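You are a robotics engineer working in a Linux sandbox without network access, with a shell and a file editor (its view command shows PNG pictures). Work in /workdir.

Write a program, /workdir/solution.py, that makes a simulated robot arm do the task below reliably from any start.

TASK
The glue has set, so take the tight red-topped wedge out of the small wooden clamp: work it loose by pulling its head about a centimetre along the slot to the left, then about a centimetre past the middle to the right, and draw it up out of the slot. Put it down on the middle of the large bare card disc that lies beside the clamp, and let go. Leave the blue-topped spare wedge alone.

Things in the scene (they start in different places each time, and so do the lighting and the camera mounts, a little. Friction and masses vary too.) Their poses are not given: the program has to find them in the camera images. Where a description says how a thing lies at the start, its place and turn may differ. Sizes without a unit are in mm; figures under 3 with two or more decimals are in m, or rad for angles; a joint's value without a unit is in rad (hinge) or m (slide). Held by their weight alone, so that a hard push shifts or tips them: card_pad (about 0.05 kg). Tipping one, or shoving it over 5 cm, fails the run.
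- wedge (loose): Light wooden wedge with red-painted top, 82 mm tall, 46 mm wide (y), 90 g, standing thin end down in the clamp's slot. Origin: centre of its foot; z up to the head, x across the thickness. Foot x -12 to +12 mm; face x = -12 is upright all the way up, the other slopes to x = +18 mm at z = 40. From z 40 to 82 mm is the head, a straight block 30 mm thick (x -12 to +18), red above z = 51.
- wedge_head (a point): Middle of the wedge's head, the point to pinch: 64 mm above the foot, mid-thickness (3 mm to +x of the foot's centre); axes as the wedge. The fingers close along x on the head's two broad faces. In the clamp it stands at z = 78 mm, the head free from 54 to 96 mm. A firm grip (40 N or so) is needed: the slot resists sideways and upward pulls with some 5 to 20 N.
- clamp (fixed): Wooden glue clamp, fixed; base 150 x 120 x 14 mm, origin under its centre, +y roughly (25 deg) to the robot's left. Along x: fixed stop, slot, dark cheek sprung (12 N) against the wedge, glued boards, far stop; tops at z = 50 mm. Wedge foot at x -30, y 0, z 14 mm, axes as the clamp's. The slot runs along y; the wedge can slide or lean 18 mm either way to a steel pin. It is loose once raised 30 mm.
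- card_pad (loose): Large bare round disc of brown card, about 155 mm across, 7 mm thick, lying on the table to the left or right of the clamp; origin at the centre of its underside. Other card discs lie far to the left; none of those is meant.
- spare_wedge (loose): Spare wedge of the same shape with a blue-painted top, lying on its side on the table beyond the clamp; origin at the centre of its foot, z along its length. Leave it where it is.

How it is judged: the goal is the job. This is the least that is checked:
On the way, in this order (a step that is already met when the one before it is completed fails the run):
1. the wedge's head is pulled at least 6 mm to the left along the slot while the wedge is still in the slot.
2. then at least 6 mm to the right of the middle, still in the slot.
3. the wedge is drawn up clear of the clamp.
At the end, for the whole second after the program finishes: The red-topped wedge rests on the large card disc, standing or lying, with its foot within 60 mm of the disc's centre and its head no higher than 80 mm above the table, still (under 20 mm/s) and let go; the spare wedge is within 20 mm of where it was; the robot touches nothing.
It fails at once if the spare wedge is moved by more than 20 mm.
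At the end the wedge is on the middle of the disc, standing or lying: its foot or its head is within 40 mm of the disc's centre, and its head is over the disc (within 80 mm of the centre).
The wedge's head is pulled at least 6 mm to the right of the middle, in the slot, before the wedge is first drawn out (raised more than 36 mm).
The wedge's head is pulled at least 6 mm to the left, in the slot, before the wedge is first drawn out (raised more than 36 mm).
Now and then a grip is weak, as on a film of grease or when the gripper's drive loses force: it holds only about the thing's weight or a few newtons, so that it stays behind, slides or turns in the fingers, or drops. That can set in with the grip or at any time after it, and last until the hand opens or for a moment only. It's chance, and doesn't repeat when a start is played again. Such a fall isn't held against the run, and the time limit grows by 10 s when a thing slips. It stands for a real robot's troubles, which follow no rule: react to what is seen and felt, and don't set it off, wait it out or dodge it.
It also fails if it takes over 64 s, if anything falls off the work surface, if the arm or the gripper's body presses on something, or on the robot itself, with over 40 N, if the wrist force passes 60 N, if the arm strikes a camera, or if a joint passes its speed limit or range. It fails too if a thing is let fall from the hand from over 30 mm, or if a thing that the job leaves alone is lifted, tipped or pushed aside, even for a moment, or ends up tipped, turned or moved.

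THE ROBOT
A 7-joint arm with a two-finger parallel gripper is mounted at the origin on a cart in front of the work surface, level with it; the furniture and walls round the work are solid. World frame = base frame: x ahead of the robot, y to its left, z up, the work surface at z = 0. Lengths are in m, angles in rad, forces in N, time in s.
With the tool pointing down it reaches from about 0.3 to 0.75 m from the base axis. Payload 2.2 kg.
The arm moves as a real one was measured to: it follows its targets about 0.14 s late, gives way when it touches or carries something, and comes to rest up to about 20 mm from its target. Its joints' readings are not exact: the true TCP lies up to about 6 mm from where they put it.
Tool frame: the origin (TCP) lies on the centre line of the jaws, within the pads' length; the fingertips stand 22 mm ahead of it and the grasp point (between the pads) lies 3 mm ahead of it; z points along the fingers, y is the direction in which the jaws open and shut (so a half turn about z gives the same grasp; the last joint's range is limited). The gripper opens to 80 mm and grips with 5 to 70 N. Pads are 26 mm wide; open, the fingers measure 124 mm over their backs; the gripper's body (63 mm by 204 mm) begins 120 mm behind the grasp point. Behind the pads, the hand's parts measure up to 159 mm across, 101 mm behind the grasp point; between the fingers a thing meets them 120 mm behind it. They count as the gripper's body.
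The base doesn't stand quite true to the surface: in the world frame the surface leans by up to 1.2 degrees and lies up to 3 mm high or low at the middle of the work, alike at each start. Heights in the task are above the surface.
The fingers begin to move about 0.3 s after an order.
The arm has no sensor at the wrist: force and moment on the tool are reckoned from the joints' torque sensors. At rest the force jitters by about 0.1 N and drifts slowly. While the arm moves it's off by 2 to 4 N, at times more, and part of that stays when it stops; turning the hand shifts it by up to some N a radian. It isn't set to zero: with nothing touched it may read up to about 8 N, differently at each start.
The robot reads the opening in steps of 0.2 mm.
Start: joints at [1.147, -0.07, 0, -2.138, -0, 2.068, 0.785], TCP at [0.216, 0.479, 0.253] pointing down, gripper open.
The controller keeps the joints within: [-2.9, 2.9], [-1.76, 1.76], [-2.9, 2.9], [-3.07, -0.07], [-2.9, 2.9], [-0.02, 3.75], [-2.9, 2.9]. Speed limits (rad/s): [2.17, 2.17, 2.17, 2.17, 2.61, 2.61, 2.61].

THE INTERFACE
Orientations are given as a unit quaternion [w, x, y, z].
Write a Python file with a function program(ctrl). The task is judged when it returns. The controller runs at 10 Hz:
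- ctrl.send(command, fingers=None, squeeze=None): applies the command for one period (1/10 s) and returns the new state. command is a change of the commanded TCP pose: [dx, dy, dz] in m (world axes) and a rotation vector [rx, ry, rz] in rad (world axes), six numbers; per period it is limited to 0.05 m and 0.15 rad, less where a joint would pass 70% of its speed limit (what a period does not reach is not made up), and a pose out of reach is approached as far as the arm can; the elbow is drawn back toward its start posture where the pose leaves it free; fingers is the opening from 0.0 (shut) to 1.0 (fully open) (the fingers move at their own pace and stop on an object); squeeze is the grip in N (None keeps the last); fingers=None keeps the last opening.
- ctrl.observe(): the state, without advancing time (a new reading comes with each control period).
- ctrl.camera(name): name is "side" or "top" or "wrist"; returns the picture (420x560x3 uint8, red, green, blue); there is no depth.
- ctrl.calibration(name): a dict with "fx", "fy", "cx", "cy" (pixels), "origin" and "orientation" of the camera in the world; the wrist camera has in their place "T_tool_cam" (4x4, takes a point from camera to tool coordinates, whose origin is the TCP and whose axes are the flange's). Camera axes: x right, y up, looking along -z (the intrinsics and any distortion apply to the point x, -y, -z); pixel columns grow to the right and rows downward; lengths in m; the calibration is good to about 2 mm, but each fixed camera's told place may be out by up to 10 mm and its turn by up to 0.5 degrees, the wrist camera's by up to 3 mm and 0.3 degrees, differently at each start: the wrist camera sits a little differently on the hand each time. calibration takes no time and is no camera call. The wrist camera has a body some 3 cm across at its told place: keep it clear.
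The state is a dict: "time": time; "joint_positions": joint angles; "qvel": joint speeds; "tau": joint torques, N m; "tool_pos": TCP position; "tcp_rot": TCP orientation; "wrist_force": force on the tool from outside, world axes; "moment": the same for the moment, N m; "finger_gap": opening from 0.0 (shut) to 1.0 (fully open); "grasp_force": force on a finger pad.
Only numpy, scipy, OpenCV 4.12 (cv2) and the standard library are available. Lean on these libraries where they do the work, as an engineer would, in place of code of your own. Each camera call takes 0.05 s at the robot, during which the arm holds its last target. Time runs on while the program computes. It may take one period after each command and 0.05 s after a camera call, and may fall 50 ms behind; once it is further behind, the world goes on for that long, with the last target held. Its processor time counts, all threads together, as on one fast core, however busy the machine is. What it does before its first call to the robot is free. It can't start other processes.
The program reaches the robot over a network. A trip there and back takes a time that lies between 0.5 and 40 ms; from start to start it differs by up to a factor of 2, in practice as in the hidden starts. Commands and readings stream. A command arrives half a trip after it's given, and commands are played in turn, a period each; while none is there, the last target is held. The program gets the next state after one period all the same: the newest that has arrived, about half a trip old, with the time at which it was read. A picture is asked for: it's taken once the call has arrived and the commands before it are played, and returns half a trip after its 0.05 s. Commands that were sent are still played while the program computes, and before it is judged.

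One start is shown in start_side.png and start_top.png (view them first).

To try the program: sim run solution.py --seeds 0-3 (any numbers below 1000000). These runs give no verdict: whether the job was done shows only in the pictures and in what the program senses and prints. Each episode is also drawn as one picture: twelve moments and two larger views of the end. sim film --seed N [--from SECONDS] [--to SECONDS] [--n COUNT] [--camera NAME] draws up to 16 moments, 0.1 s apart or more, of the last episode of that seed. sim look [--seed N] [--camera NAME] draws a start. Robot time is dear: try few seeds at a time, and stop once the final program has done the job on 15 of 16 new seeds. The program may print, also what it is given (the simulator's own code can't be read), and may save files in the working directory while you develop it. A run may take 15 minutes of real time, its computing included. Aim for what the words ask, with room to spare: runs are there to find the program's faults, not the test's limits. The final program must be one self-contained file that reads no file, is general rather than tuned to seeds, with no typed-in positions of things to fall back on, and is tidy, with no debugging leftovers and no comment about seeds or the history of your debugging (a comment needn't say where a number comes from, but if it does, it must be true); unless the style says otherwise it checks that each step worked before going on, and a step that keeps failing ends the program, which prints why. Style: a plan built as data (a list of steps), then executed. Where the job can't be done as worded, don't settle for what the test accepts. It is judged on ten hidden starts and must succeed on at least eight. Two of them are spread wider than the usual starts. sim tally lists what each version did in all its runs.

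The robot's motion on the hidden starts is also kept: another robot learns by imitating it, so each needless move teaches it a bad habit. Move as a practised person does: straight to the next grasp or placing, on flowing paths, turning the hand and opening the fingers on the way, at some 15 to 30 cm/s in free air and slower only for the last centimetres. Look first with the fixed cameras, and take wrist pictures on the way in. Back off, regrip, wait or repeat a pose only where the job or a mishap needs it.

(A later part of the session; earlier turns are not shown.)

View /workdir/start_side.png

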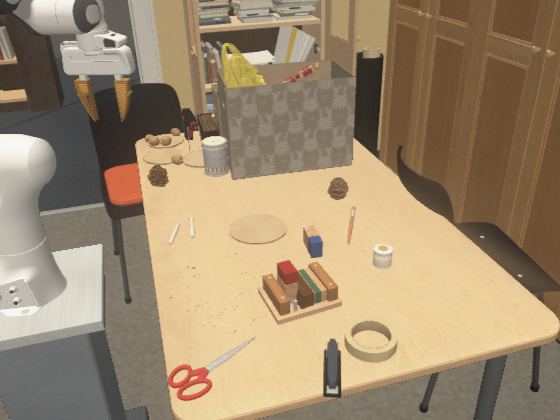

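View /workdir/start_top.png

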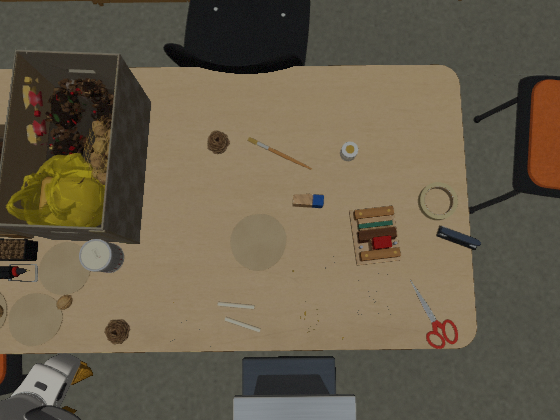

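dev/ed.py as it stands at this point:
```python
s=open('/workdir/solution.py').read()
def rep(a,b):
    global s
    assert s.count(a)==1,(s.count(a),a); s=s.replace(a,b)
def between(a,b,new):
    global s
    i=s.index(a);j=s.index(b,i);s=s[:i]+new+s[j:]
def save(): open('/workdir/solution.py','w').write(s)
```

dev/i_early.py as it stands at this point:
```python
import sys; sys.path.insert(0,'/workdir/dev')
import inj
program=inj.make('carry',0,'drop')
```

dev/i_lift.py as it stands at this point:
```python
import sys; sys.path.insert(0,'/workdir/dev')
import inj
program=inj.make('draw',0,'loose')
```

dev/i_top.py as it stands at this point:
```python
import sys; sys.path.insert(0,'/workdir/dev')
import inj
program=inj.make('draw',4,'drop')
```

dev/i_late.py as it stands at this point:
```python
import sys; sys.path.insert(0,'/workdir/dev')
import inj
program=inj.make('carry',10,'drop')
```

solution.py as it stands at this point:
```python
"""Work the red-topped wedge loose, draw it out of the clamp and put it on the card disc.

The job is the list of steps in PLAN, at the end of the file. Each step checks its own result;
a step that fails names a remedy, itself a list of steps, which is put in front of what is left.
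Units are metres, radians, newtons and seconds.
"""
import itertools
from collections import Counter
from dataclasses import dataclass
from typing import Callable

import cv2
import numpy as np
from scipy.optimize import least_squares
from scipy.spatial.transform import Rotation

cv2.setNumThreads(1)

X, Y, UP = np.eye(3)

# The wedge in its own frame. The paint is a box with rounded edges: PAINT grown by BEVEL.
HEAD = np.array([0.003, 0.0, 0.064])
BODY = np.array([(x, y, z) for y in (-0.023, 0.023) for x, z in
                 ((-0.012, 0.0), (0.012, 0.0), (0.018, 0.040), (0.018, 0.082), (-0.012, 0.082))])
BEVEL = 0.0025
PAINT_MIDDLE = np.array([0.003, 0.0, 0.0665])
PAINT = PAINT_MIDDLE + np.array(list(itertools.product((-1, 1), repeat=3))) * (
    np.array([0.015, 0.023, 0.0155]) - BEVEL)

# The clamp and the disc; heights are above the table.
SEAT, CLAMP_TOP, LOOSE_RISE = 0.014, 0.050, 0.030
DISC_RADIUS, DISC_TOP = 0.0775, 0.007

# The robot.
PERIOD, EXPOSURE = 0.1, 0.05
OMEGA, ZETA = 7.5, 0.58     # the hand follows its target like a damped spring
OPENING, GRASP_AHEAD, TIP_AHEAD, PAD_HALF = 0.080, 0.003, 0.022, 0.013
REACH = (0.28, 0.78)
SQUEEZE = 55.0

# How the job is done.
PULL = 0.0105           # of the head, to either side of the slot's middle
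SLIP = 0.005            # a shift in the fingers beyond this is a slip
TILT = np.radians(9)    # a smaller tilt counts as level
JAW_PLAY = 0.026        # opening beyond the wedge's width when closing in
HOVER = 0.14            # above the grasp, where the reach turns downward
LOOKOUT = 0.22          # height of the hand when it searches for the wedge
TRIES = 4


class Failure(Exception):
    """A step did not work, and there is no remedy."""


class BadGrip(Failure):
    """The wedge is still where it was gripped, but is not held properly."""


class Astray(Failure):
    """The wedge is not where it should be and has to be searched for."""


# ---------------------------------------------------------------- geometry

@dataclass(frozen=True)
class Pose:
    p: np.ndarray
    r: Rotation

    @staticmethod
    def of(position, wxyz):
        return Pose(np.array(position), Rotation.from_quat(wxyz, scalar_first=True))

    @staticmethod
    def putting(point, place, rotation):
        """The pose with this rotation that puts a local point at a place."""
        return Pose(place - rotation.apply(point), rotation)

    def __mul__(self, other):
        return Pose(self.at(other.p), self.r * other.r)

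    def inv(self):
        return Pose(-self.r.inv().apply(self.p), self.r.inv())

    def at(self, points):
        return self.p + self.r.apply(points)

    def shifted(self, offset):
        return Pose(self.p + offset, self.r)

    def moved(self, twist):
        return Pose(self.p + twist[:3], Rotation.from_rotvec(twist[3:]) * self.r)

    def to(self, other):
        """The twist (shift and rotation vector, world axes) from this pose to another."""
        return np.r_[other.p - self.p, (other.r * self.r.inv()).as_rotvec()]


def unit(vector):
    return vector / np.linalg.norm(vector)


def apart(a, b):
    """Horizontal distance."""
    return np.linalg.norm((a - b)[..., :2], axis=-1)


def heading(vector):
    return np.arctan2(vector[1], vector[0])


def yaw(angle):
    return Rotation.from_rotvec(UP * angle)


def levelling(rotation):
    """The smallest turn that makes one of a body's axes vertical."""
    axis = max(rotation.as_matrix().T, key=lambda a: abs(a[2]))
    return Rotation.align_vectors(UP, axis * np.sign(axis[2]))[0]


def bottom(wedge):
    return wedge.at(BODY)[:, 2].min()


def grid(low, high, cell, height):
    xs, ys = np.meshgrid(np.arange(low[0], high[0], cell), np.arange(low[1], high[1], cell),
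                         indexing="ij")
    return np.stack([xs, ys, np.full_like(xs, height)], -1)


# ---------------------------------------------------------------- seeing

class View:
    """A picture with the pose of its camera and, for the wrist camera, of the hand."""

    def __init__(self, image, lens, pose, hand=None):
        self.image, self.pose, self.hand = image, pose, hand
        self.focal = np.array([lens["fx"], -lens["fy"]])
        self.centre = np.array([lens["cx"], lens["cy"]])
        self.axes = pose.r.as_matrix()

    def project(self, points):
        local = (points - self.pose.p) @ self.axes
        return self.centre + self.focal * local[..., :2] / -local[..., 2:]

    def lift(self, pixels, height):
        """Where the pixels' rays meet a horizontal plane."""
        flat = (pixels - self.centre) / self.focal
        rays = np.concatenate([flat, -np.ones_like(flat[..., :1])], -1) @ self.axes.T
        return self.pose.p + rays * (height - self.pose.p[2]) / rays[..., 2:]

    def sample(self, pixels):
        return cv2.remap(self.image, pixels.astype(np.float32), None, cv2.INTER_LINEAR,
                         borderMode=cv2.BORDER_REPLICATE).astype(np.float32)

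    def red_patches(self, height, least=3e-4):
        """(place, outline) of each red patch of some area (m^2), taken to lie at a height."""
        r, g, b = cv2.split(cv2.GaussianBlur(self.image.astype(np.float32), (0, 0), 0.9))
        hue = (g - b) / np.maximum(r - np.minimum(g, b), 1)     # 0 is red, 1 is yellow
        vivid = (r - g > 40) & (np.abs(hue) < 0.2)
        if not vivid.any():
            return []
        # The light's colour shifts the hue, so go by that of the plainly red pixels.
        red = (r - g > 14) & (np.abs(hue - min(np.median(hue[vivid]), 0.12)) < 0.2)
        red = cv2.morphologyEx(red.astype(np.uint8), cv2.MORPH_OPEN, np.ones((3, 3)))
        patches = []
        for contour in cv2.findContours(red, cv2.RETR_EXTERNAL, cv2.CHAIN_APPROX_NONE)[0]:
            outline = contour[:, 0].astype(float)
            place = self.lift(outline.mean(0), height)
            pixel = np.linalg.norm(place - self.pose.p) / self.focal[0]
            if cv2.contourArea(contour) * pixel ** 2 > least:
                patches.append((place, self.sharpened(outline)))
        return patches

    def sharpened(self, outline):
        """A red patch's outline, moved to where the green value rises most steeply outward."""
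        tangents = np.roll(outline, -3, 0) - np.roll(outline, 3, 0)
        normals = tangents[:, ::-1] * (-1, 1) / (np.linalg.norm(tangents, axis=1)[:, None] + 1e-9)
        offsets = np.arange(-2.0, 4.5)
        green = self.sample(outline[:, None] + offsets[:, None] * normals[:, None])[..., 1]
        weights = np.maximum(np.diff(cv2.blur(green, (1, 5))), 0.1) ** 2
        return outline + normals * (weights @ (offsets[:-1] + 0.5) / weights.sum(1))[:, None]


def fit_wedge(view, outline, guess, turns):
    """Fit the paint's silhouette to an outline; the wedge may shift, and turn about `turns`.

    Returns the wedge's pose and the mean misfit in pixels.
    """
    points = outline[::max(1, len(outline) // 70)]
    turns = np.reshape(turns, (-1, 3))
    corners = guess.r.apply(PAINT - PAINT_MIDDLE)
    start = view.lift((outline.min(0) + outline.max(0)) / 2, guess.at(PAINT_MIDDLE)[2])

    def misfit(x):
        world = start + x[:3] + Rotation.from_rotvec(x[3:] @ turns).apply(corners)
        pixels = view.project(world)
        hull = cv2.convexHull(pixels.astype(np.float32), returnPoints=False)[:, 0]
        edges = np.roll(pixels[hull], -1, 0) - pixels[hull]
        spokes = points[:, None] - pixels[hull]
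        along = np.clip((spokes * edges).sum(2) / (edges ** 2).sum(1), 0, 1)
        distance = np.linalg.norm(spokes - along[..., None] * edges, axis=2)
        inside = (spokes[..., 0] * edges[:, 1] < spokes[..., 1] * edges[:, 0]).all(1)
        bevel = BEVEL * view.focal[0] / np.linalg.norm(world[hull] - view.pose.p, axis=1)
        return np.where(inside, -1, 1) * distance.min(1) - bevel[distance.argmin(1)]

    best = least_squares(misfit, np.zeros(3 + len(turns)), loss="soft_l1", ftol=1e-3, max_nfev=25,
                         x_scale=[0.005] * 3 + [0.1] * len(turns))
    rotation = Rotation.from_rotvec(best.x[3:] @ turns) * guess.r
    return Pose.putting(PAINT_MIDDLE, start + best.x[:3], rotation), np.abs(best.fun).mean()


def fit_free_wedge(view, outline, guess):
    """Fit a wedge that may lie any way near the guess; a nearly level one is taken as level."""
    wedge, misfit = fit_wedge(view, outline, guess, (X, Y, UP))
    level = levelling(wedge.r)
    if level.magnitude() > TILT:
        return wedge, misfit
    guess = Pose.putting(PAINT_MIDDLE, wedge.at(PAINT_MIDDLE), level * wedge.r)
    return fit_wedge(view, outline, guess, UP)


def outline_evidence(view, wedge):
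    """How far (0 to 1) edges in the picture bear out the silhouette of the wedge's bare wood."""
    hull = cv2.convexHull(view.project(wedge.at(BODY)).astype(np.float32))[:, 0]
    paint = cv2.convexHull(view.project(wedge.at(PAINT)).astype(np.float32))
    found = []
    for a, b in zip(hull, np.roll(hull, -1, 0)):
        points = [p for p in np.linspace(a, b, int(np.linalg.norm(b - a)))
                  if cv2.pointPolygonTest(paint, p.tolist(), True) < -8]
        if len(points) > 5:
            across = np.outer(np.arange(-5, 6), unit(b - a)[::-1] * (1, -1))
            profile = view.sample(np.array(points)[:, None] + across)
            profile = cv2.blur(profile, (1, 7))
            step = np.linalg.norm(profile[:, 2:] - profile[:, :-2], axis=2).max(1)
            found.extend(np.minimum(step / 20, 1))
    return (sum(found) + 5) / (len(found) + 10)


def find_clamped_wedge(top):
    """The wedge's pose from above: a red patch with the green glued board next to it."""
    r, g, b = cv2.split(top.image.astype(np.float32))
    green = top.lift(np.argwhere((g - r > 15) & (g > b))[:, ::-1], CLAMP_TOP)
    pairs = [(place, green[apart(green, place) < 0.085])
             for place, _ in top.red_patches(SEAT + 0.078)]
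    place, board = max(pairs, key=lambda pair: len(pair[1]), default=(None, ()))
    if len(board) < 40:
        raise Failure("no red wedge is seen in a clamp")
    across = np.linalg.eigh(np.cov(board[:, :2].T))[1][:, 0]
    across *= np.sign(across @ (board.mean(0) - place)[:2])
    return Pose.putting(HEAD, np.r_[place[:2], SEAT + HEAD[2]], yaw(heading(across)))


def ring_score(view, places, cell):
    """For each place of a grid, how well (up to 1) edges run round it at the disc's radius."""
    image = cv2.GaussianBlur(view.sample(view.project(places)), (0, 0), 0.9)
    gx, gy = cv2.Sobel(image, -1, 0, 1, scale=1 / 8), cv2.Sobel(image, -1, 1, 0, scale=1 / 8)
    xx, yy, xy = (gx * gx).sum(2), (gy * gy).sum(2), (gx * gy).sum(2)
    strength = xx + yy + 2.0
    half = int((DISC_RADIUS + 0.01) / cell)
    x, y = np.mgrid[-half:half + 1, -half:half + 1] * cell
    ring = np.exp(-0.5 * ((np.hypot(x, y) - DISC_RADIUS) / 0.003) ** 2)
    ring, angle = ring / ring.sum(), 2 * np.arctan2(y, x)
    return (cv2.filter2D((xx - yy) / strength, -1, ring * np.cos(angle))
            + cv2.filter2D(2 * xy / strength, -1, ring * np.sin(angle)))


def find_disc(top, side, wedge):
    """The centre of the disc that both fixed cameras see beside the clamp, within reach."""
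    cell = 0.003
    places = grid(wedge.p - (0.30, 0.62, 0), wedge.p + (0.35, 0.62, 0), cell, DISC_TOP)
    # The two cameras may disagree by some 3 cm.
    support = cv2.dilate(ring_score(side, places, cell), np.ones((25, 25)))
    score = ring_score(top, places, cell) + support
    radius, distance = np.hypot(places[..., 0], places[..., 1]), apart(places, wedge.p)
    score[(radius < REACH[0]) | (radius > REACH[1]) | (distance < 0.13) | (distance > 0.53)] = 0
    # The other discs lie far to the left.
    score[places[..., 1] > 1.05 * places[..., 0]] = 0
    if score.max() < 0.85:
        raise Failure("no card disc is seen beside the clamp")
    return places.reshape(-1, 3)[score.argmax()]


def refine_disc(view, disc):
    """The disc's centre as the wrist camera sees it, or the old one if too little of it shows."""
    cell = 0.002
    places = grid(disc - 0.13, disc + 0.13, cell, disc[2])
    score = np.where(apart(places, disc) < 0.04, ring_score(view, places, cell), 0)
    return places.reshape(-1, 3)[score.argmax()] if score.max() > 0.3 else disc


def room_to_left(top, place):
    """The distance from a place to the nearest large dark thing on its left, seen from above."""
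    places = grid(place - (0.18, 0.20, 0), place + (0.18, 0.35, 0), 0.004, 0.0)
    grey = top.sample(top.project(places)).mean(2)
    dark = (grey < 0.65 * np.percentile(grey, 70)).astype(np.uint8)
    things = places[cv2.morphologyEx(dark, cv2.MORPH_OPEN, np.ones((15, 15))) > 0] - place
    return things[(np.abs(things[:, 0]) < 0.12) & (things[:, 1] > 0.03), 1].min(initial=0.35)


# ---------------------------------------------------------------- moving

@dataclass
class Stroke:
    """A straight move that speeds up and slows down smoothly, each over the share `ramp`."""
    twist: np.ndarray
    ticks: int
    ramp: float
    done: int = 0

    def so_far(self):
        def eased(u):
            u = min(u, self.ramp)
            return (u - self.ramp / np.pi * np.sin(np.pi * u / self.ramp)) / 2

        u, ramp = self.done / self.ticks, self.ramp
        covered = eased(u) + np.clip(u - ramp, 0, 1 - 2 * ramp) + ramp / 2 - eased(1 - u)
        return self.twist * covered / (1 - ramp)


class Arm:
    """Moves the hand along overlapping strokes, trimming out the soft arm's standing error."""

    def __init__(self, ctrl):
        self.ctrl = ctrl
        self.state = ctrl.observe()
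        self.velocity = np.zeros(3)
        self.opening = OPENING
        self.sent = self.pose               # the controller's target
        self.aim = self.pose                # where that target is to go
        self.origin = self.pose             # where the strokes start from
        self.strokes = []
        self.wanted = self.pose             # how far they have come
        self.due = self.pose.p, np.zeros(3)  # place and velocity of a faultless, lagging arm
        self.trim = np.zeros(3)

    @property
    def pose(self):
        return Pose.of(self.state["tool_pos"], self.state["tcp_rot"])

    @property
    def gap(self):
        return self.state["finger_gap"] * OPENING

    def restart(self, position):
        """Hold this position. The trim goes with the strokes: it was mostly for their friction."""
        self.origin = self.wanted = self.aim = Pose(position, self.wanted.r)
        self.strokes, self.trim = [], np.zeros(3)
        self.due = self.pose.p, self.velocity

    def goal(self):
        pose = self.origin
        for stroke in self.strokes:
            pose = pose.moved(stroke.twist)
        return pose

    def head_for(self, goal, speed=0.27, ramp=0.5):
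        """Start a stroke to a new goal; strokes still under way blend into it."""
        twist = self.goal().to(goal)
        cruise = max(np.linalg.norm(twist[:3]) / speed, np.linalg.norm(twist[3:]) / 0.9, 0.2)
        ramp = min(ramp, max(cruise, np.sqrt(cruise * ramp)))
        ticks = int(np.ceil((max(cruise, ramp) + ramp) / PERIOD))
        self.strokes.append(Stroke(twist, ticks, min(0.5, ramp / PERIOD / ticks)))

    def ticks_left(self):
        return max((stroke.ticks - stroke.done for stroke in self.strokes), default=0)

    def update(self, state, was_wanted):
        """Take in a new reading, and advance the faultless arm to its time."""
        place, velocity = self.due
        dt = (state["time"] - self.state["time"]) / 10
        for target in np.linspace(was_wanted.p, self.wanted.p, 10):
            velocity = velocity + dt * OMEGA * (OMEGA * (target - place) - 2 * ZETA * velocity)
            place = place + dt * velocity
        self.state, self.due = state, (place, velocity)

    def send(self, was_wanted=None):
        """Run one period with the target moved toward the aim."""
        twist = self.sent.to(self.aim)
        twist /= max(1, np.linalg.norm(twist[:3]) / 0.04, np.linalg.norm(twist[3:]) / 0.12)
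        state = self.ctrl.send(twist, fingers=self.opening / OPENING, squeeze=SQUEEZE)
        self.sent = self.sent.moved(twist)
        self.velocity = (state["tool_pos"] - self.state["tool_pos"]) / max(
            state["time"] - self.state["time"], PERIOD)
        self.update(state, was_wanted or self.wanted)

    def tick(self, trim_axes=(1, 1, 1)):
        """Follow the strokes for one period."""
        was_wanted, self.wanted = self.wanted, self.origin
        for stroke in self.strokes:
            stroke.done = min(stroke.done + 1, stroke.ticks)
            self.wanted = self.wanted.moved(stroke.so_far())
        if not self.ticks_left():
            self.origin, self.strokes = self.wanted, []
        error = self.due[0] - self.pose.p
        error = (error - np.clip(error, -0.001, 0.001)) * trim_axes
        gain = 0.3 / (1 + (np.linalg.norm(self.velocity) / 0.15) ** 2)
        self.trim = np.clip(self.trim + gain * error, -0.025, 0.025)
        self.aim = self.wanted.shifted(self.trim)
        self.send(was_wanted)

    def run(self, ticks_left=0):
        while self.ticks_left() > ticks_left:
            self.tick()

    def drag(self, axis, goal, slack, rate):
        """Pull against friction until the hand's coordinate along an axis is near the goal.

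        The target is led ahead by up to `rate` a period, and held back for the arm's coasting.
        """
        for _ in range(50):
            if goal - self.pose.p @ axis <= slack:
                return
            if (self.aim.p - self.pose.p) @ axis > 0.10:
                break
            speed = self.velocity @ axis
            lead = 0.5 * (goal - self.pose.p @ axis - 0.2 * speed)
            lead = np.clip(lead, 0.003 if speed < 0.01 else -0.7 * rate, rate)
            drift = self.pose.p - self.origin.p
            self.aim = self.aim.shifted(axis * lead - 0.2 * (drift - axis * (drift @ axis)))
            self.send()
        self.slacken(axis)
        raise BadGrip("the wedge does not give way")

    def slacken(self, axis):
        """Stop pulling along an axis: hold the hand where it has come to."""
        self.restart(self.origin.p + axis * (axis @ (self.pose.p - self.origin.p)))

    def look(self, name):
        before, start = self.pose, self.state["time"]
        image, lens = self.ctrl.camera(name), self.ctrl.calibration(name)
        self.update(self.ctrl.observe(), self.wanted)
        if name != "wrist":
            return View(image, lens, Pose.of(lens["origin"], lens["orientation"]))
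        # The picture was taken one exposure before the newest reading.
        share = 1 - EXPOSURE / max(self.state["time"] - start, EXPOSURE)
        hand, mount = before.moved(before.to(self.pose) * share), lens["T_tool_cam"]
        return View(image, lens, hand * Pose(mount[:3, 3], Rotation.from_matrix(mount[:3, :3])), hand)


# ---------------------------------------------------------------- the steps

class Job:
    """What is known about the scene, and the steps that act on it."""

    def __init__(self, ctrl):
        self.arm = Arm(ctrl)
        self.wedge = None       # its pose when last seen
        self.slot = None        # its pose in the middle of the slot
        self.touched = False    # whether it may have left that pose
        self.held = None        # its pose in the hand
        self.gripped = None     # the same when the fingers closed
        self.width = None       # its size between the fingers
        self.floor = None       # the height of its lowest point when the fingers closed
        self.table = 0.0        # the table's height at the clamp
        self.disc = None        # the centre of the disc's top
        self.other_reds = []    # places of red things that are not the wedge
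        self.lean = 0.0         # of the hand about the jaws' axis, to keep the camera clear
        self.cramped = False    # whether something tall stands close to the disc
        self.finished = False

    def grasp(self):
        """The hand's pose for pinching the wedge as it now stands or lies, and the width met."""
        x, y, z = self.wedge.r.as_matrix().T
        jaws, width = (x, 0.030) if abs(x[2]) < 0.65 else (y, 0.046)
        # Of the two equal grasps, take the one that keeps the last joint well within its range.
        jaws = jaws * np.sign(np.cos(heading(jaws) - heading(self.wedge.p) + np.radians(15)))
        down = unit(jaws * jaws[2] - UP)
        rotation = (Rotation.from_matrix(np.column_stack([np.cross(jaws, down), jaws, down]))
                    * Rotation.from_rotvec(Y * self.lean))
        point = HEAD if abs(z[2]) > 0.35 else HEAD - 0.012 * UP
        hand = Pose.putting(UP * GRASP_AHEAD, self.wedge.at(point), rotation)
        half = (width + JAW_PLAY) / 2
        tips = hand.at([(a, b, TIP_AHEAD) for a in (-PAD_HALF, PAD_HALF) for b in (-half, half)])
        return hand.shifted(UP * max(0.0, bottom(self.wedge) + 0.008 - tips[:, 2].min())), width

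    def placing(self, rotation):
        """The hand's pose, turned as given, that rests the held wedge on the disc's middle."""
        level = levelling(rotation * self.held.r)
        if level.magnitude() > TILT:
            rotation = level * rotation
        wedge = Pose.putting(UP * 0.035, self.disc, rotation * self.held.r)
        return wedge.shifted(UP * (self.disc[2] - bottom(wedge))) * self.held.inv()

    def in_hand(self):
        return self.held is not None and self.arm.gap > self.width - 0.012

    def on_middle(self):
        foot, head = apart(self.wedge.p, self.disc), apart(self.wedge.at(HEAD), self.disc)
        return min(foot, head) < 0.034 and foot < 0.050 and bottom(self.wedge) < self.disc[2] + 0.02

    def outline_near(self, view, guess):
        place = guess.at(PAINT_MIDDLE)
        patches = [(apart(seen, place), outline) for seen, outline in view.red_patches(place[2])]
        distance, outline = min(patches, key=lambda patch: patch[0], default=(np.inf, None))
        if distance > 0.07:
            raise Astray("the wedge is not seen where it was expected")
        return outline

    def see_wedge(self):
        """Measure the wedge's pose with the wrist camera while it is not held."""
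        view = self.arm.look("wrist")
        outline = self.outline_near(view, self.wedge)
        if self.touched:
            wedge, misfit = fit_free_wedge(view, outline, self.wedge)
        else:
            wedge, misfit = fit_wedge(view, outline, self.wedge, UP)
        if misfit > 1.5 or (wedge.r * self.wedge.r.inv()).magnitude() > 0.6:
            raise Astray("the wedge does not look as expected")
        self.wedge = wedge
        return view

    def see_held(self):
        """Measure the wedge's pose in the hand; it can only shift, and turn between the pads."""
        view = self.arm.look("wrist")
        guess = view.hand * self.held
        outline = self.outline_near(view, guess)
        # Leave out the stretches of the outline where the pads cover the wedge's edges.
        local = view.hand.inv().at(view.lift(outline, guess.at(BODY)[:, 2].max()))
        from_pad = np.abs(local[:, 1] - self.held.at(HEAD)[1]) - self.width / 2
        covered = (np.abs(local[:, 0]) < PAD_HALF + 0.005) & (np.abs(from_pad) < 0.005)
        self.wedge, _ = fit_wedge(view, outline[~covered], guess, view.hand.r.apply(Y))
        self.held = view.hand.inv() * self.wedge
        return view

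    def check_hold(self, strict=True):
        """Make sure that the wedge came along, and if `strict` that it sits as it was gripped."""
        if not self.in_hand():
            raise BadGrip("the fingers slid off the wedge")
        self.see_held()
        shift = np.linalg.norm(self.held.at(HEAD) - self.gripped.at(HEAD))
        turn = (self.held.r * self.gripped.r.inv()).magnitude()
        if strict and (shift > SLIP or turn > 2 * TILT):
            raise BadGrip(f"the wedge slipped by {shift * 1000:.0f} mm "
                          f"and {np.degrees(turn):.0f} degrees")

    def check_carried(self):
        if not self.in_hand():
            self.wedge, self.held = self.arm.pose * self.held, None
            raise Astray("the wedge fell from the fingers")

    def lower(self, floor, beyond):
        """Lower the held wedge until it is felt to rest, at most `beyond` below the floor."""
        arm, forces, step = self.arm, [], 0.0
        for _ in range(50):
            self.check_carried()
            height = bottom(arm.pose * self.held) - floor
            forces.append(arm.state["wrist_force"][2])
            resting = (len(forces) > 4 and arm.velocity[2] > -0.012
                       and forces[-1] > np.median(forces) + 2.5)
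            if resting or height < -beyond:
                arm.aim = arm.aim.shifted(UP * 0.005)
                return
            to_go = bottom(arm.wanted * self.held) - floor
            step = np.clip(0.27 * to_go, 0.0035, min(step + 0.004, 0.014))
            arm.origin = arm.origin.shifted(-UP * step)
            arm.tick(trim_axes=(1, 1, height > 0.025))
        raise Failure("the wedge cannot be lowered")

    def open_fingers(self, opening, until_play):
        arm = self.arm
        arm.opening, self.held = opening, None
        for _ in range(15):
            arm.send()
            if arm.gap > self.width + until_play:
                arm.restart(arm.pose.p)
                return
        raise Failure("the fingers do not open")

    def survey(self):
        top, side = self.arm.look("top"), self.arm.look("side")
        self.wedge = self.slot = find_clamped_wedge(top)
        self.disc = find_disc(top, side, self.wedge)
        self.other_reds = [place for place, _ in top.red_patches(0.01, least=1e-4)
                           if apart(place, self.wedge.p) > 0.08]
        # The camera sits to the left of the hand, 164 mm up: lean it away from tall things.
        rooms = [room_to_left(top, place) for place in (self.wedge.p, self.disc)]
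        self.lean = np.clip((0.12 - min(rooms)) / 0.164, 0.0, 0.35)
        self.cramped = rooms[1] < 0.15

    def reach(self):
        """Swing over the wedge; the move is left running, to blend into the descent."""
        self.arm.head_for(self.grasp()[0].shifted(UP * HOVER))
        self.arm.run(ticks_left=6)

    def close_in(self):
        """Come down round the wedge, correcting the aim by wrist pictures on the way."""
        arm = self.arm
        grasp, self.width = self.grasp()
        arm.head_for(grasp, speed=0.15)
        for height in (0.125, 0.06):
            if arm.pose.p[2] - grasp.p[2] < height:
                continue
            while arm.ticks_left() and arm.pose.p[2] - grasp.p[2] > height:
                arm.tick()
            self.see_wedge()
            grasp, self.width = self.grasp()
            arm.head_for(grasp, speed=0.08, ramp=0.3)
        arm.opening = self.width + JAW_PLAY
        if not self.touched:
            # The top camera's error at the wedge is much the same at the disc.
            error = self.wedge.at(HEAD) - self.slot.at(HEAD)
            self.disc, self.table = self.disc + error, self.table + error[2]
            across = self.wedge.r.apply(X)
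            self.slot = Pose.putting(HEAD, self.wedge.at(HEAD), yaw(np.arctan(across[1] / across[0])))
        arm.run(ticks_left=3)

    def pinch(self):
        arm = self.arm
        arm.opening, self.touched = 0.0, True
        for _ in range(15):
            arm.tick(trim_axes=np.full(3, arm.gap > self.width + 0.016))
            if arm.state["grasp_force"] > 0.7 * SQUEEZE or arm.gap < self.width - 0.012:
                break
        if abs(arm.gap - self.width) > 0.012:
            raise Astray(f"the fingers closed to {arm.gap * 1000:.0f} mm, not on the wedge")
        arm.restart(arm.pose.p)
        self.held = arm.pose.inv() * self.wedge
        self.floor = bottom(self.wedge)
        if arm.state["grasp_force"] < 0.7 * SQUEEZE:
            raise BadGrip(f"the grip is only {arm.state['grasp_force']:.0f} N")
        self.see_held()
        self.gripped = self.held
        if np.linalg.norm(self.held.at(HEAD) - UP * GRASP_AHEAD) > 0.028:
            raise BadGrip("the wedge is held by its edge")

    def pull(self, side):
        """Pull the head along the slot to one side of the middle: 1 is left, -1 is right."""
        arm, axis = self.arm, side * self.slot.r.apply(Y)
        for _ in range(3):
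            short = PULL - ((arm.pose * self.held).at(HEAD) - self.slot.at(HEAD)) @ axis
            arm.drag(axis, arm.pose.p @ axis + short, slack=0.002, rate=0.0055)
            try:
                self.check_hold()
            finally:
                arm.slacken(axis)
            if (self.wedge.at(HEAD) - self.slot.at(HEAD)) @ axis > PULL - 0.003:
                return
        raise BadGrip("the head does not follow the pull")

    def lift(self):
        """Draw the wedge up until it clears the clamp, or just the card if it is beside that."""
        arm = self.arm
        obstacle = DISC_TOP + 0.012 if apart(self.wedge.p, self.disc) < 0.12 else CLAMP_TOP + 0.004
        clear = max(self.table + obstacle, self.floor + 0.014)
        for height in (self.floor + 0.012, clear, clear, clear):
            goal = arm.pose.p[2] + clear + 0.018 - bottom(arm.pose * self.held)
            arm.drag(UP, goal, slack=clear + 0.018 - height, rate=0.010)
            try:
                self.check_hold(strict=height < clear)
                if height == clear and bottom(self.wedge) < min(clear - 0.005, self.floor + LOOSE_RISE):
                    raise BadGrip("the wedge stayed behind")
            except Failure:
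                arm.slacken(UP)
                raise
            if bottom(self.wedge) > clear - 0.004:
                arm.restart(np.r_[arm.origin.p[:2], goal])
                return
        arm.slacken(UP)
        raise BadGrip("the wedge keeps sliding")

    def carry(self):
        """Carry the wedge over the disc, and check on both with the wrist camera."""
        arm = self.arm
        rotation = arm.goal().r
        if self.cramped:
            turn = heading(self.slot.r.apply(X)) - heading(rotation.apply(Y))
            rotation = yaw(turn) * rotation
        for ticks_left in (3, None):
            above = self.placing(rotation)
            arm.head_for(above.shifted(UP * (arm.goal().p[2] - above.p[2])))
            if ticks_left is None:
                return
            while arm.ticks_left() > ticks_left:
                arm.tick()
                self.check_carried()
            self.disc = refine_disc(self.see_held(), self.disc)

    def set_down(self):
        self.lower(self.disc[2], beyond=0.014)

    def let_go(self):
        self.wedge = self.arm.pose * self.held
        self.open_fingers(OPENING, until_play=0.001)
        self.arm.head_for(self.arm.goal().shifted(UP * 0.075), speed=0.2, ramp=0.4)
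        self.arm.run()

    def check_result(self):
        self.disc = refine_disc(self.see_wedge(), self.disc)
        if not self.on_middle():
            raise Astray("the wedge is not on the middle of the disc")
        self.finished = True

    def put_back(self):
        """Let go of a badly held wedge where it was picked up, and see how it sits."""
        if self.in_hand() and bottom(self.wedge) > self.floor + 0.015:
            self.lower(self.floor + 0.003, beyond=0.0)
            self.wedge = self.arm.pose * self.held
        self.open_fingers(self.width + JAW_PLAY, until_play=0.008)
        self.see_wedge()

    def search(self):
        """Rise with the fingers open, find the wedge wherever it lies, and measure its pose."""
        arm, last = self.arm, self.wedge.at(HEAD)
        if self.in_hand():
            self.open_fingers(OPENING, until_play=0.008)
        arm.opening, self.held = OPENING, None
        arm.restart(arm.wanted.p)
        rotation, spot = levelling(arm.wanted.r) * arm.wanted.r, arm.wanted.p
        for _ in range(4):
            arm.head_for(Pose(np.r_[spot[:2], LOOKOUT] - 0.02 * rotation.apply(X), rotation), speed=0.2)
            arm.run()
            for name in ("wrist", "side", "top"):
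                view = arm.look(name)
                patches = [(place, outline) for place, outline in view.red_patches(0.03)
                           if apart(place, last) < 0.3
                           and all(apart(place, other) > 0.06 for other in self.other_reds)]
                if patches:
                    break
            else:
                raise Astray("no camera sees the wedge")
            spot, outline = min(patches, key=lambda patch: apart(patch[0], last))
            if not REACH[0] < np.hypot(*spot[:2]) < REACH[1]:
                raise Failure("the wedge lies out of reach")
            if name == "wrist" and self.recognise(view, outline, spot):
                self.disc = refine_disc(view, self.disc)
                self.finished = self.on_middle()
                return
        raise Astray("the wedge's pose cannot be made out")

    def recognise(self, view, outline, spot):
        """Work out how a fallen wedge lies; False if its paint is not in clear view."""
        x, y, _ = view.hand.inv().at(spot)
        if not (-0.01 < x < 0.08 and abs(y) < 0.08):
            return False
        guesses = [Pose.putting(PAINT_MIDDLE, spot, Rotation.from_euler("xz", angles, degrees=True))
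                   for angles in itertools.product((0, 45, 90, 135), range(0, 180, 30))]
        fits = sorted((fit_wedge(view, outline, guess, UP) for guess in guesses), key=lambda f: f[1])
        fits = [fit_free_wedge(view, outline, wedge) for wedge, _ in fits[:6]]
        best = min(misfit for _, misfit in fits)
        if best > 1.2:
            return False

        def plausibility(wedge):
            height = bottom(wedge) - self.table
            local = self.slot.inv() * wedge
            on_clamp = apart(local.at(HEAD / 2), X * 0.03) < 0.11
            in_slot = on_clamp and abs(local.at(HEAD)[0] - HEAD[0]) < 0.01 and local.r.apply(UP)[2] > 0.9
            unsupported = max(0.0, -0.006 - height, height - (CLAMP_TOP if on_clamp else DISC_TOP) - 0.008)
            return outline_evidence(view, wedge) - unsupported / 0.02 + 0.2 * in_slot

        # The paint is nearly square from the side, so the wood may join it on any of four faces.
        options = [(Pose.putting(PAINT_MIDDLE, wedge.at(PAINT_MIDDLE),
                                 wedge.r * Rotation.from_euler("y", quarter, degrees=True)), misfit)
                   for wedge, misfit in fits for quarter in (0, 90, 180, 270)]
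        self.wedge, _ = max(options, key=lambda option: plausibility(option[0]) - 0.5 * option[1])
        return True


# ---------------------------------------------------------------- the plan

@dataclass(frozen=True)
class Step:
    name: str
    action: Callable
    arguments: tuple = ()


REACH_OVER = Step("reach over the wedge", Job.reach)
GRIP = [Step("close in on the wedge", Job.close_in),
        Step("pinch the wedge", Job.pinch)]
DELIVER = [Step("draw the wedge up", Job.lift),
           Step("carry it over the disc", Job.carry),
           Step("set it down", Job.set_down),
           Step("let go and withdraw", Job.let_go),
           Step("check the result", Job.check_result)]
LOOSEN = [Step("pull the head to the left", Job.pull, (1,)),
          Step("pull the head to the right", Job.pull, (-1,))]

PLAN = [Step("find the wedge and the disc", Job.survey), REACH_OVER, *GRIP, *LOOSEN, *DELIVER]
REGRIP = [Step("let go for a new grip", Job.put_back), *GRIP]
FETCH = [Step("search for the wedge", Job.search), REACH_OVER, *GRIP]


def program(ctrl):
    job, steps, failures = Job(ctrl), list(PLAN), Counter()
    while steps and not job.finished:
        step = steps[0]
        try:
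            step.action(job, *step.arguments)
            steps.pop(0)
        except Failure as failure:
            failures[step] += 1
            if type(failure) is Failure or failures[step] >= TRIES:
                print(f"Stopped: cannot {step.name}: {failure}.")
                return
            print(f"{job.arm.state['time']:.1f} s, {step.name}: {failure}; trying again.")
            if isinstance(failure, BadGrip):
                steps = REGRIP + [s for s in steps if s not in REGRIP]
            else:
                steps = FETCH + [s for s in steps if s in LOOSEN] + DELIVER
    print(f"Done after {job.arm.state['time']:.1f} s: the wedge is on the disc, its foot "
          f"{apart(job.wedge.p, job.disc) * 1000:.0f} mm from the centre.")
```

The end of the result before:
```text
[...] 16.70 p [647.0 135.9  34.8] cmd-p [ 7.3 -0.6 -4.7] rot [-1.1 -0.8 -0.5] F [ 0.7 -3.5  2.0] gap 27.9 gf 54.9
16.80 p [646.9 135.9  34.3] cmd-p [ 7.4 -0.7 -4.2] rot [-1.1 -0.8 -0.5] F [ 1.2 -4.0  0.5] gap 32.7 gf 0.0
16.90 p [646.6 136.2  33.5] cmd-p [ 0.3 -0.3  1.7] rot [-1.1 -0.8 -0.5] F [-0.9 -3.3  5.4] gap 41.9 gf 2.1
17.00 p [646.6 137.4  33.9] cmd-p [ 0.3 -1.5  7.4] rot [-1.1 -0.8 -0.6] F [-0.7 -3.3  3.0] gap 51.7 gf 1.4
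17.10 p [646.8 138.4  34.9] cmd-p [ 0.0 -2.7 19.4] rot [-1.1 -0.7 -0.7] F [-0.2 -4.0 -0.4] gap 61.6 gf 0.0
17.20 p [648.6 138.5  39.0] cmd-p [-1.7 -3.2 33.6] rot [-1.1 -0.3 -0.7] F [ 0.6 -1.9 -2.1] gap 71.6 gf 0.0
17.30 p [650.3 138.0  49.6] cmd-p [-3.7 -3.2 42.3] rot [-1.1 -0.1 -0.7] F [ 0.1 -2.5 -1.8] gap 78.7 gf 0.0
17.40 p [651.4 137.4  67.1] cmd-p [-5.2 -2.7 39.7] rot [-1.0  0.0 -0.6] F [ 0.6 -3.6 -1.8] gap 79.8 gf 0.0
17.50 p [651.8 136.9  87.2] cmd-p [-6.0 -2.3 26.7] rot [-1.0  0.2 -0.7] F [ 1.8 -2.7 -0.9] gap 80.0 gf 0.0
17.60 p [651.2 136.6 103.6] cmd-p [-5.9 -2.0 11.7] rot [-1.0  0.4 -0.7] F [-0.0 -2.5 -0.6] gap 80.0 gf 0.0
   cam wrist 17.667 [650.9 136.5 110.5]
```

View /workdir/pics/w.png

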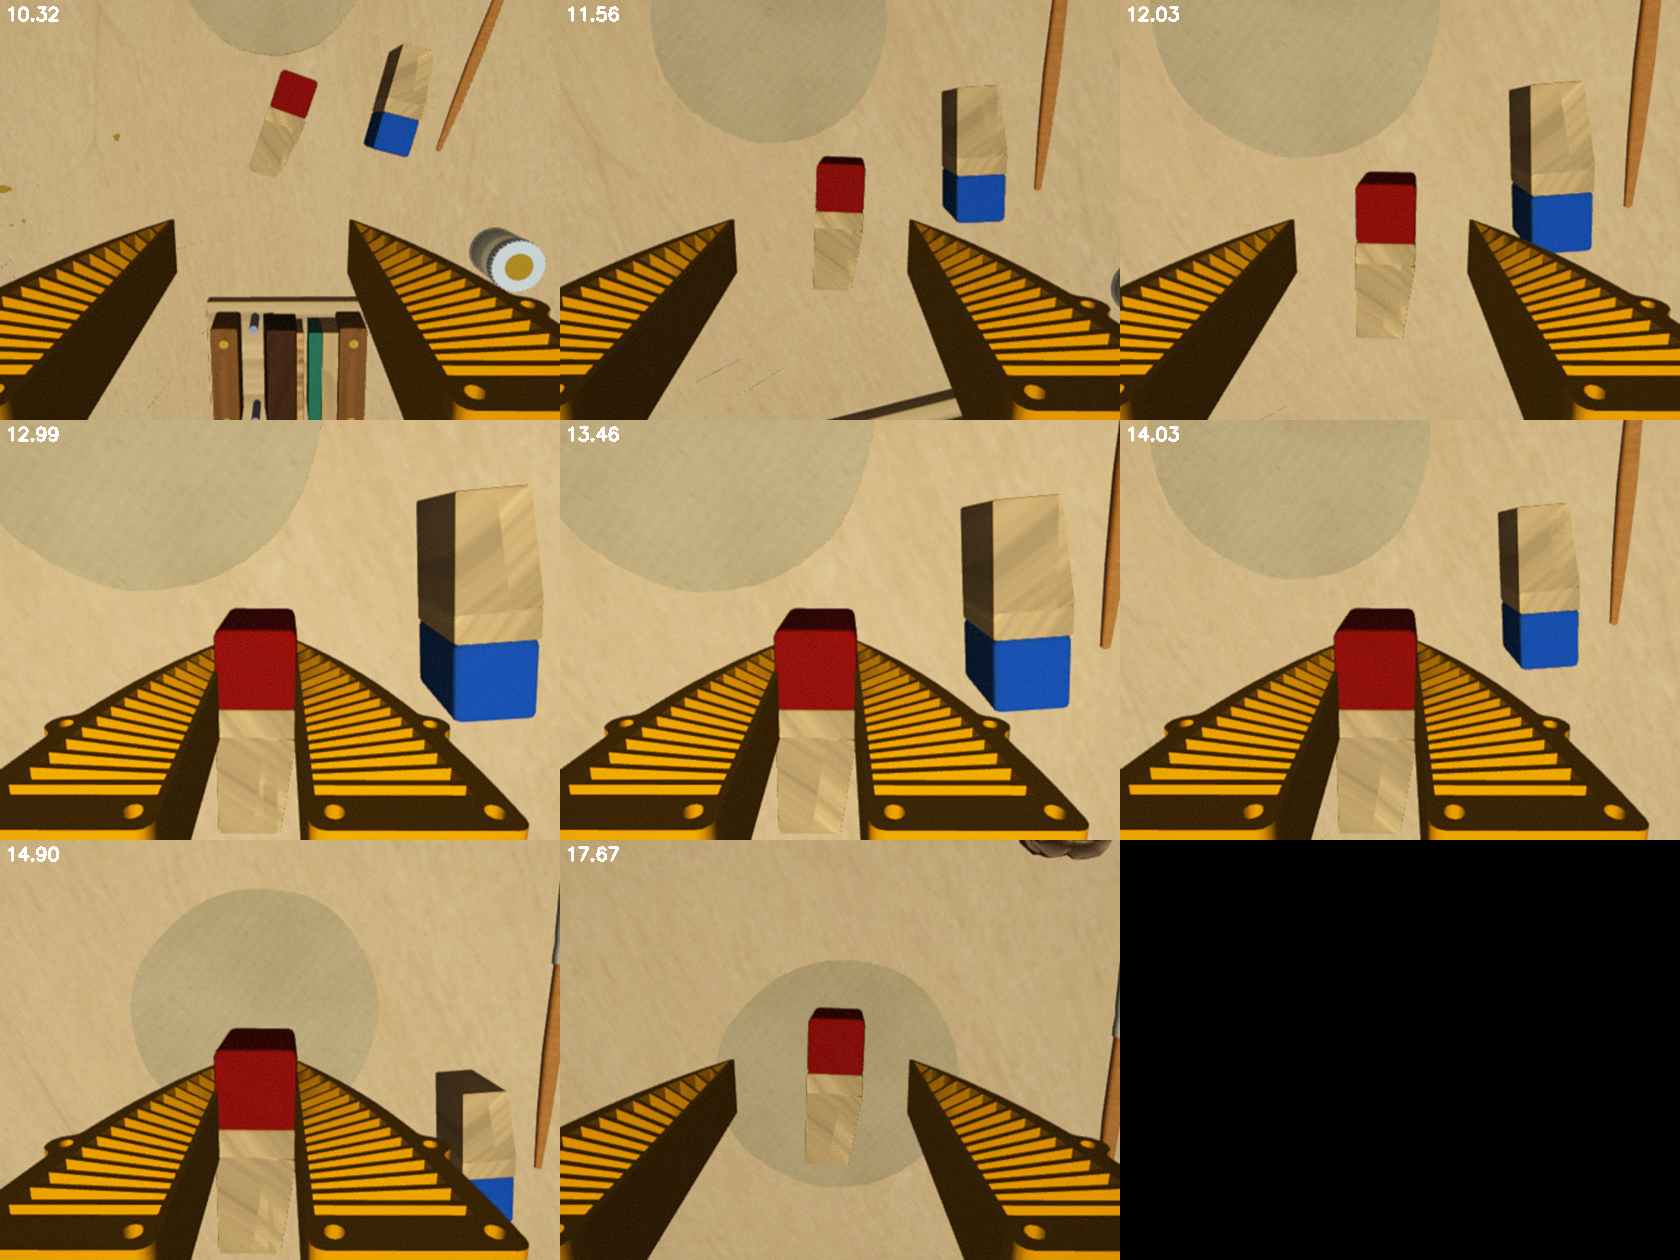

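```bash
cd /workdir; cat > dev/ed3.py <<'E'
from ed import *
rep("bottom(self.wedge) + 0.008 - tips","bottom(self.wedge) + 0.013 - tips")
rep('''        arm.head_for(grasp, speed=0.15)
''','''        if self.touched:
            arm.opening = self.width + JAW_PLAY
        arm.head_for(grasp, speed=0.15)
''')
save()
E
python3 dev/ed3.py; (sim run dev/i_early.py --seeds 6,7; sim run dev/i_lift.py --seeds 9; sim run dev/i_top.py --seeds 10;  sim run dev/i_late.py --seeds 11) | grep -v "  disc\|see_held"
```

```text
seed 6: ran (22.17 s, 1.06 s of it while the program computed)
  peaks (forces smoothed over 0.04 s; joint_speed as a share of its limit): {'wrist_N': 10.6, 'joint_speed': 0.35}
  printed:
    0.00 find the wedge and the disc
    0.12 reach over the wedge lean 0
    1.68 close in on the wedge
       2.35 see_wedge [490.3 179.9  81.9] ypr [-5.7  0.   0. ] slot[3.  1.7 3.9] 
       2.82 see_wedge [490.3 179.7  81.1] ypr [-5.6  0.   0. ] slot[3.1 1.5 3.1] 
    3.02 pinch the wedge
    3.78 pull the head to the left
    4.65 pull the head to the right
    5.62 draw the wedge up
    6.45 carry it over the disc
    7.0 s, carry it over the disc: the wedge fell from the fingers; trying again.
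    7.05 search for the wedge
       8.12 recognise [504.7 128.8 137.1] ypr [-6.2 -0.4  1.1] slot[ 19.3 -49.2  56. ] False
       9.49 recognise [378.6 159.4  48.6] ypr [99.8 32.6 94.7] slot[-109.2  -31.2  -32.6] True
    9.49 reach over the wedge lean 0
    11.83 close in on the wedge
    12.5 s, close in on the wedge: the wedge does not look as expected; trying again.
    12.50 search for the wedge
       13.77 recognise [381.3 158.4  24.7] ypr [92.  31.6 79.2] slot[-106.4  -31.9  -56.4] True
    13.77 reach over the wedge lean 0
    14.62 close in on the wedge
    15.3 s, close in on the wedge: the wedge does not look as expected; trying again.
    15.28 search for the wedge
       16.55 recognise [380.8 158.1  24.2] ypr [93.8 33.3 81.6] slot[-106.9  -32.3  -56.9] True
    16.55 reach over the wedge lean 0
    17.40 close in on the wedge
    18.1 s, close in on the wedge: the wedge does not look as expected; trying again.
    18.07 search for the wedge
       19.33 recognise [381.  158.2  25.4] ypr [92.4 32.  79.9] slot[-106.7  -32.2  -55.7] True
    19.33 reach over the wedge lean 0
    20.19 close in on the wedge
    Stopped: cannot close in on the wedge: the wedge does not look as expected.
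    saved /workdir/data/i_400930.pkl
seed 7: ran (21.6 s, 0.35 s of it while the program computed)
  peaks (forces smoothed over 0.04 s; joint_speed as a share of its limit): {'wrist_N': 9.29, 'joint_speed': 0.37}
  printed:
    /workdir/solution.py:599: UserWarning: Gimbal lock detected. Setting third angle to zero since it is not possible to uniquely determine all angles.
      self.see_wedge()
    /workdir/solution.py:692: UserWarning: Gimbal lock detected. Setting third angle to zero since it is not possible to uniquely determine all angles.
      self.disc = refine_disc(self.see_wedge(), self.disc)
    0.00 find the wedge and the disc
    0.13 reach over the wedge lean 0
    2.99 close in on the wedge
       3.66 see_wedge [ 607.7 -194.4   85.8] ypr [-11.6   0.    0. ] slot[-1.9 -2.1  7.8] 
       4.12 see_wedge [ 607.6 -194.6   85.9] ypr [-11.   0.   0.] slot[-1.9 -2.2  7.9] 
    4.33 pinch the wedge
    5.10 pull the head to the left
    5.97 pull the head to the right
    7.23 draw the wedge up
    8.07 carry it over the disc
    8.7 s, carry it over the disc: the wedge fell from the fingers; trying again.
    8.68 search for the wedge
       9.64 recognise [ 622.5 -156.2  140.2] ypr [-10.5  -1.1  -0.4] slot[ 7.3 40.5 54.3] False
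       11.02 recognise [ 470.1 -153.3   32.4] ypr [-46.4  80.8 -39.5] slot[-142.8   14.3  -53.4] True
    11.02 reach over the wedge lean 0
    12.85 close in on the wedge
       13.52 see_wedge [ 471.3 -152.6   31.5] ypr [-7.1 90.   0. ] slot[-141.8   15.2  -54.4] 
       13.99 see_wedge [ 471.4 -152.6   29. ] ypr [-7.3 90.   0. ] slot[-141.7   15.3  -56.9] 
    14.19 pinch the wedge
    14.96 draw the wedge up
    16.00 carry it over the disc
    17.57 set it down
    18.97 let go and withdraw
    20.17 check the result
       20.23 see_wedge [688.6 116.6  34.5] ypr [-7.1 90.   0. ] slot[ 20.2 320.9 -51.4] 
    Done after 20.2 s: the wedge is on the disc, its foot 34 mm from the centre.
    saved /workdir/data/i_417306.pkl
seed 6 drawn, picture: /workdir/pics/film_24_6.png
seed 7 drawn, picture: /workdir/pics/film_24_7.png
2 run
seed 9: ran (15.45 s, 0.06 s of it while the program computed)
  peaks (forces smoothed over 0.04 s; joint_speed as a share of its limit): {'wrist_N': 9.63, 'joint_speed': 0.36}
  printed:
    0.00 find the wedge and the disc
    0.13 reach over the wedge lean 0
    2.89 close in on the wedge
       3.56 see_wedge [ 575.4 -184.7   85.9] ypr [11.  0.  0.] slot[-8.7 -2.4  7.9] 
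       4.03 see_wedge [ 575.1 -185.3   84.9] ypr [11.1  0.   0. ] slot[-9.1 -2.9  6.9] 
    4.23 pinch the wedge
    5.00 pull the head to the left
    5.88 pull the head to the right
    6.94 draw the wedge up
    7.5 s, draw the wedge up: the wedge slipped by 14 mm and 1 degrees; trying again.
    7.52 let go for a new grip
       8.08 see_wedge [ 576.9 -193.    89.7] ypr [10.3  0.   0. ] slot[ 0.3 -7.9  4.8] 
    8.08 close in on the wedge
    8.48 pinch the wedge
    9.26 draw the wedge up
    10.10 carry it over the disc
    11.47 set it down
    12.87 let go and withdraw
    14.07 check the result
       14.14 see_wedge [616.9  92.   74.4] ypr [11.7  0.   0. ] slot[ 94.3 264.1 -10.5] 
    Done after 14.1 s: the wedge is on the disc, its foot 3 mm from the centre.
    saved /workdir/data/i_394167.pkl
seed 9 drawn, picture: /workdir/pics/film_25_9.png
1 run
seed 10: ran (17.93 s, 0.32 s of it while the program computed)
  peaks (forces smoothed over 0.04 s; joint_speed as a share of its limit): {'wrist_N': 11.75, 'joint_speed': 0.33}
  printed:
    /workdir/solution.py:728: UserWarning: Gimbal lock detected. Setting third angle to zero since it is not possible to uniquely determine all angles.
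      if name == "wrist" and self.recognise(view, outline, spot):
    /workdir/solution.py:692: UserWarning: Gimbal lock detected. Setting third angle to zero since it is not possible to uniquely determine all angles.
      self.disc = refine_disc(self.see_wedge(), self.disc)
    0.00 find the wedge and the disc
    0.12 reach over the wedge lean 0
    1.38 close in on the wedge
       2.04 see_wedge [482.6 255.1  77.8] ypr [-14.7   0.    0. ] slot[-1.4 -4.9 -0.2] 
       2.50 see_wedge [482.7 254.7  78.1] ypr [-14.6   0.    0. ] slot[-1.3 -5.2  0.1] 
    2.70 pinch the wedge
    3.47 pull the head to the left
    4.23 pull the head to the right
    5.20 draw the wedge up
    6.03 carry it over the disc
    6.3 s, carry it over the disc: the wedge fell from the fingers; trying again.
    6.33 search for the wedge
       7.40 recognise [527.  236.   69.3] ypr [165.2 -90.    0. ] slot[47.7 -6.9 -8.8] True
    7.40 reach over the wedge lean 0
    9.37 close in on the wedge
       10.03 see_wedge [534.  232.1  63.5] ypr [157.6 -76.1   7.9] slot[ 55.4  -8.9 -14.6] 
       10.59 see_wedge [536.1 232.   63.8] ypr [158.1 -72.4   7.1] slot[ 57.4  -8.5 -14.4] 
    10.79 pinch the wedge
    11.56 draw the wedge up
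    12.29 carry it over the disc
    13.76 set it down
    15.36 let go and withdraw
    16.56 check the result
       16.62 see_wedge [504.  -90.7  31.8] ypr [164.7 -90.    0. ] slot[ 107.9 -328.8  -46.3] 
    Done after 16.6 s: the wedge is on the disc, its foot 47 mm from the centre.
    saved /workdir/data/i_409045.pkl
seed 10 drawn, picture: /workdir/pics/film_26_10.png
1 run
seed 11: ran (10.71 s, 0.36 s of it while the program computed)
  peaks (forces smoothed over 0.04 s; joint_speed as a share of its limit): {'wrist_N': 8.94, 'joint_speed': 0.22}
  printed:
    0.00 find the wedge and the disc
    0.12 reach over the wedge lean 0
    1.38 close in on the wedge
       2.04 see_wedge [495.9 281.4  77.2] ypr [-19.5   0.    0. ] slot[13.4  4.  -0.8] 
       2.52 see_wedge [495.2 281.2  75.4] ypr [-19.5   0.    0. ] slot[12.8  3.6 -2.6] 
    2.72 pinch the wedge
    3.48 pull the head to the left
    4.35 pull the head to the right
    5.42 draw the wedge up
    6.25 carry it over the disc
    7.62 set it down
    7.9 s, set it down: the wedge fell from the fingers; trying again.
    7.92 search for the wedge
       9.09 recognise [517.  -10.6  71.7] ypr [-23.3   0.    0. ] slot[ 118.1 -267.7   -3.7] True
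    Done after 9.1 s: the wedge is on the disc, its foot 9 mm from the centre.
    saved /workdir/data/i_394999.pkl
seed 11 drawn, picture: /workdir/pics/film_27_11.png
1 run
```

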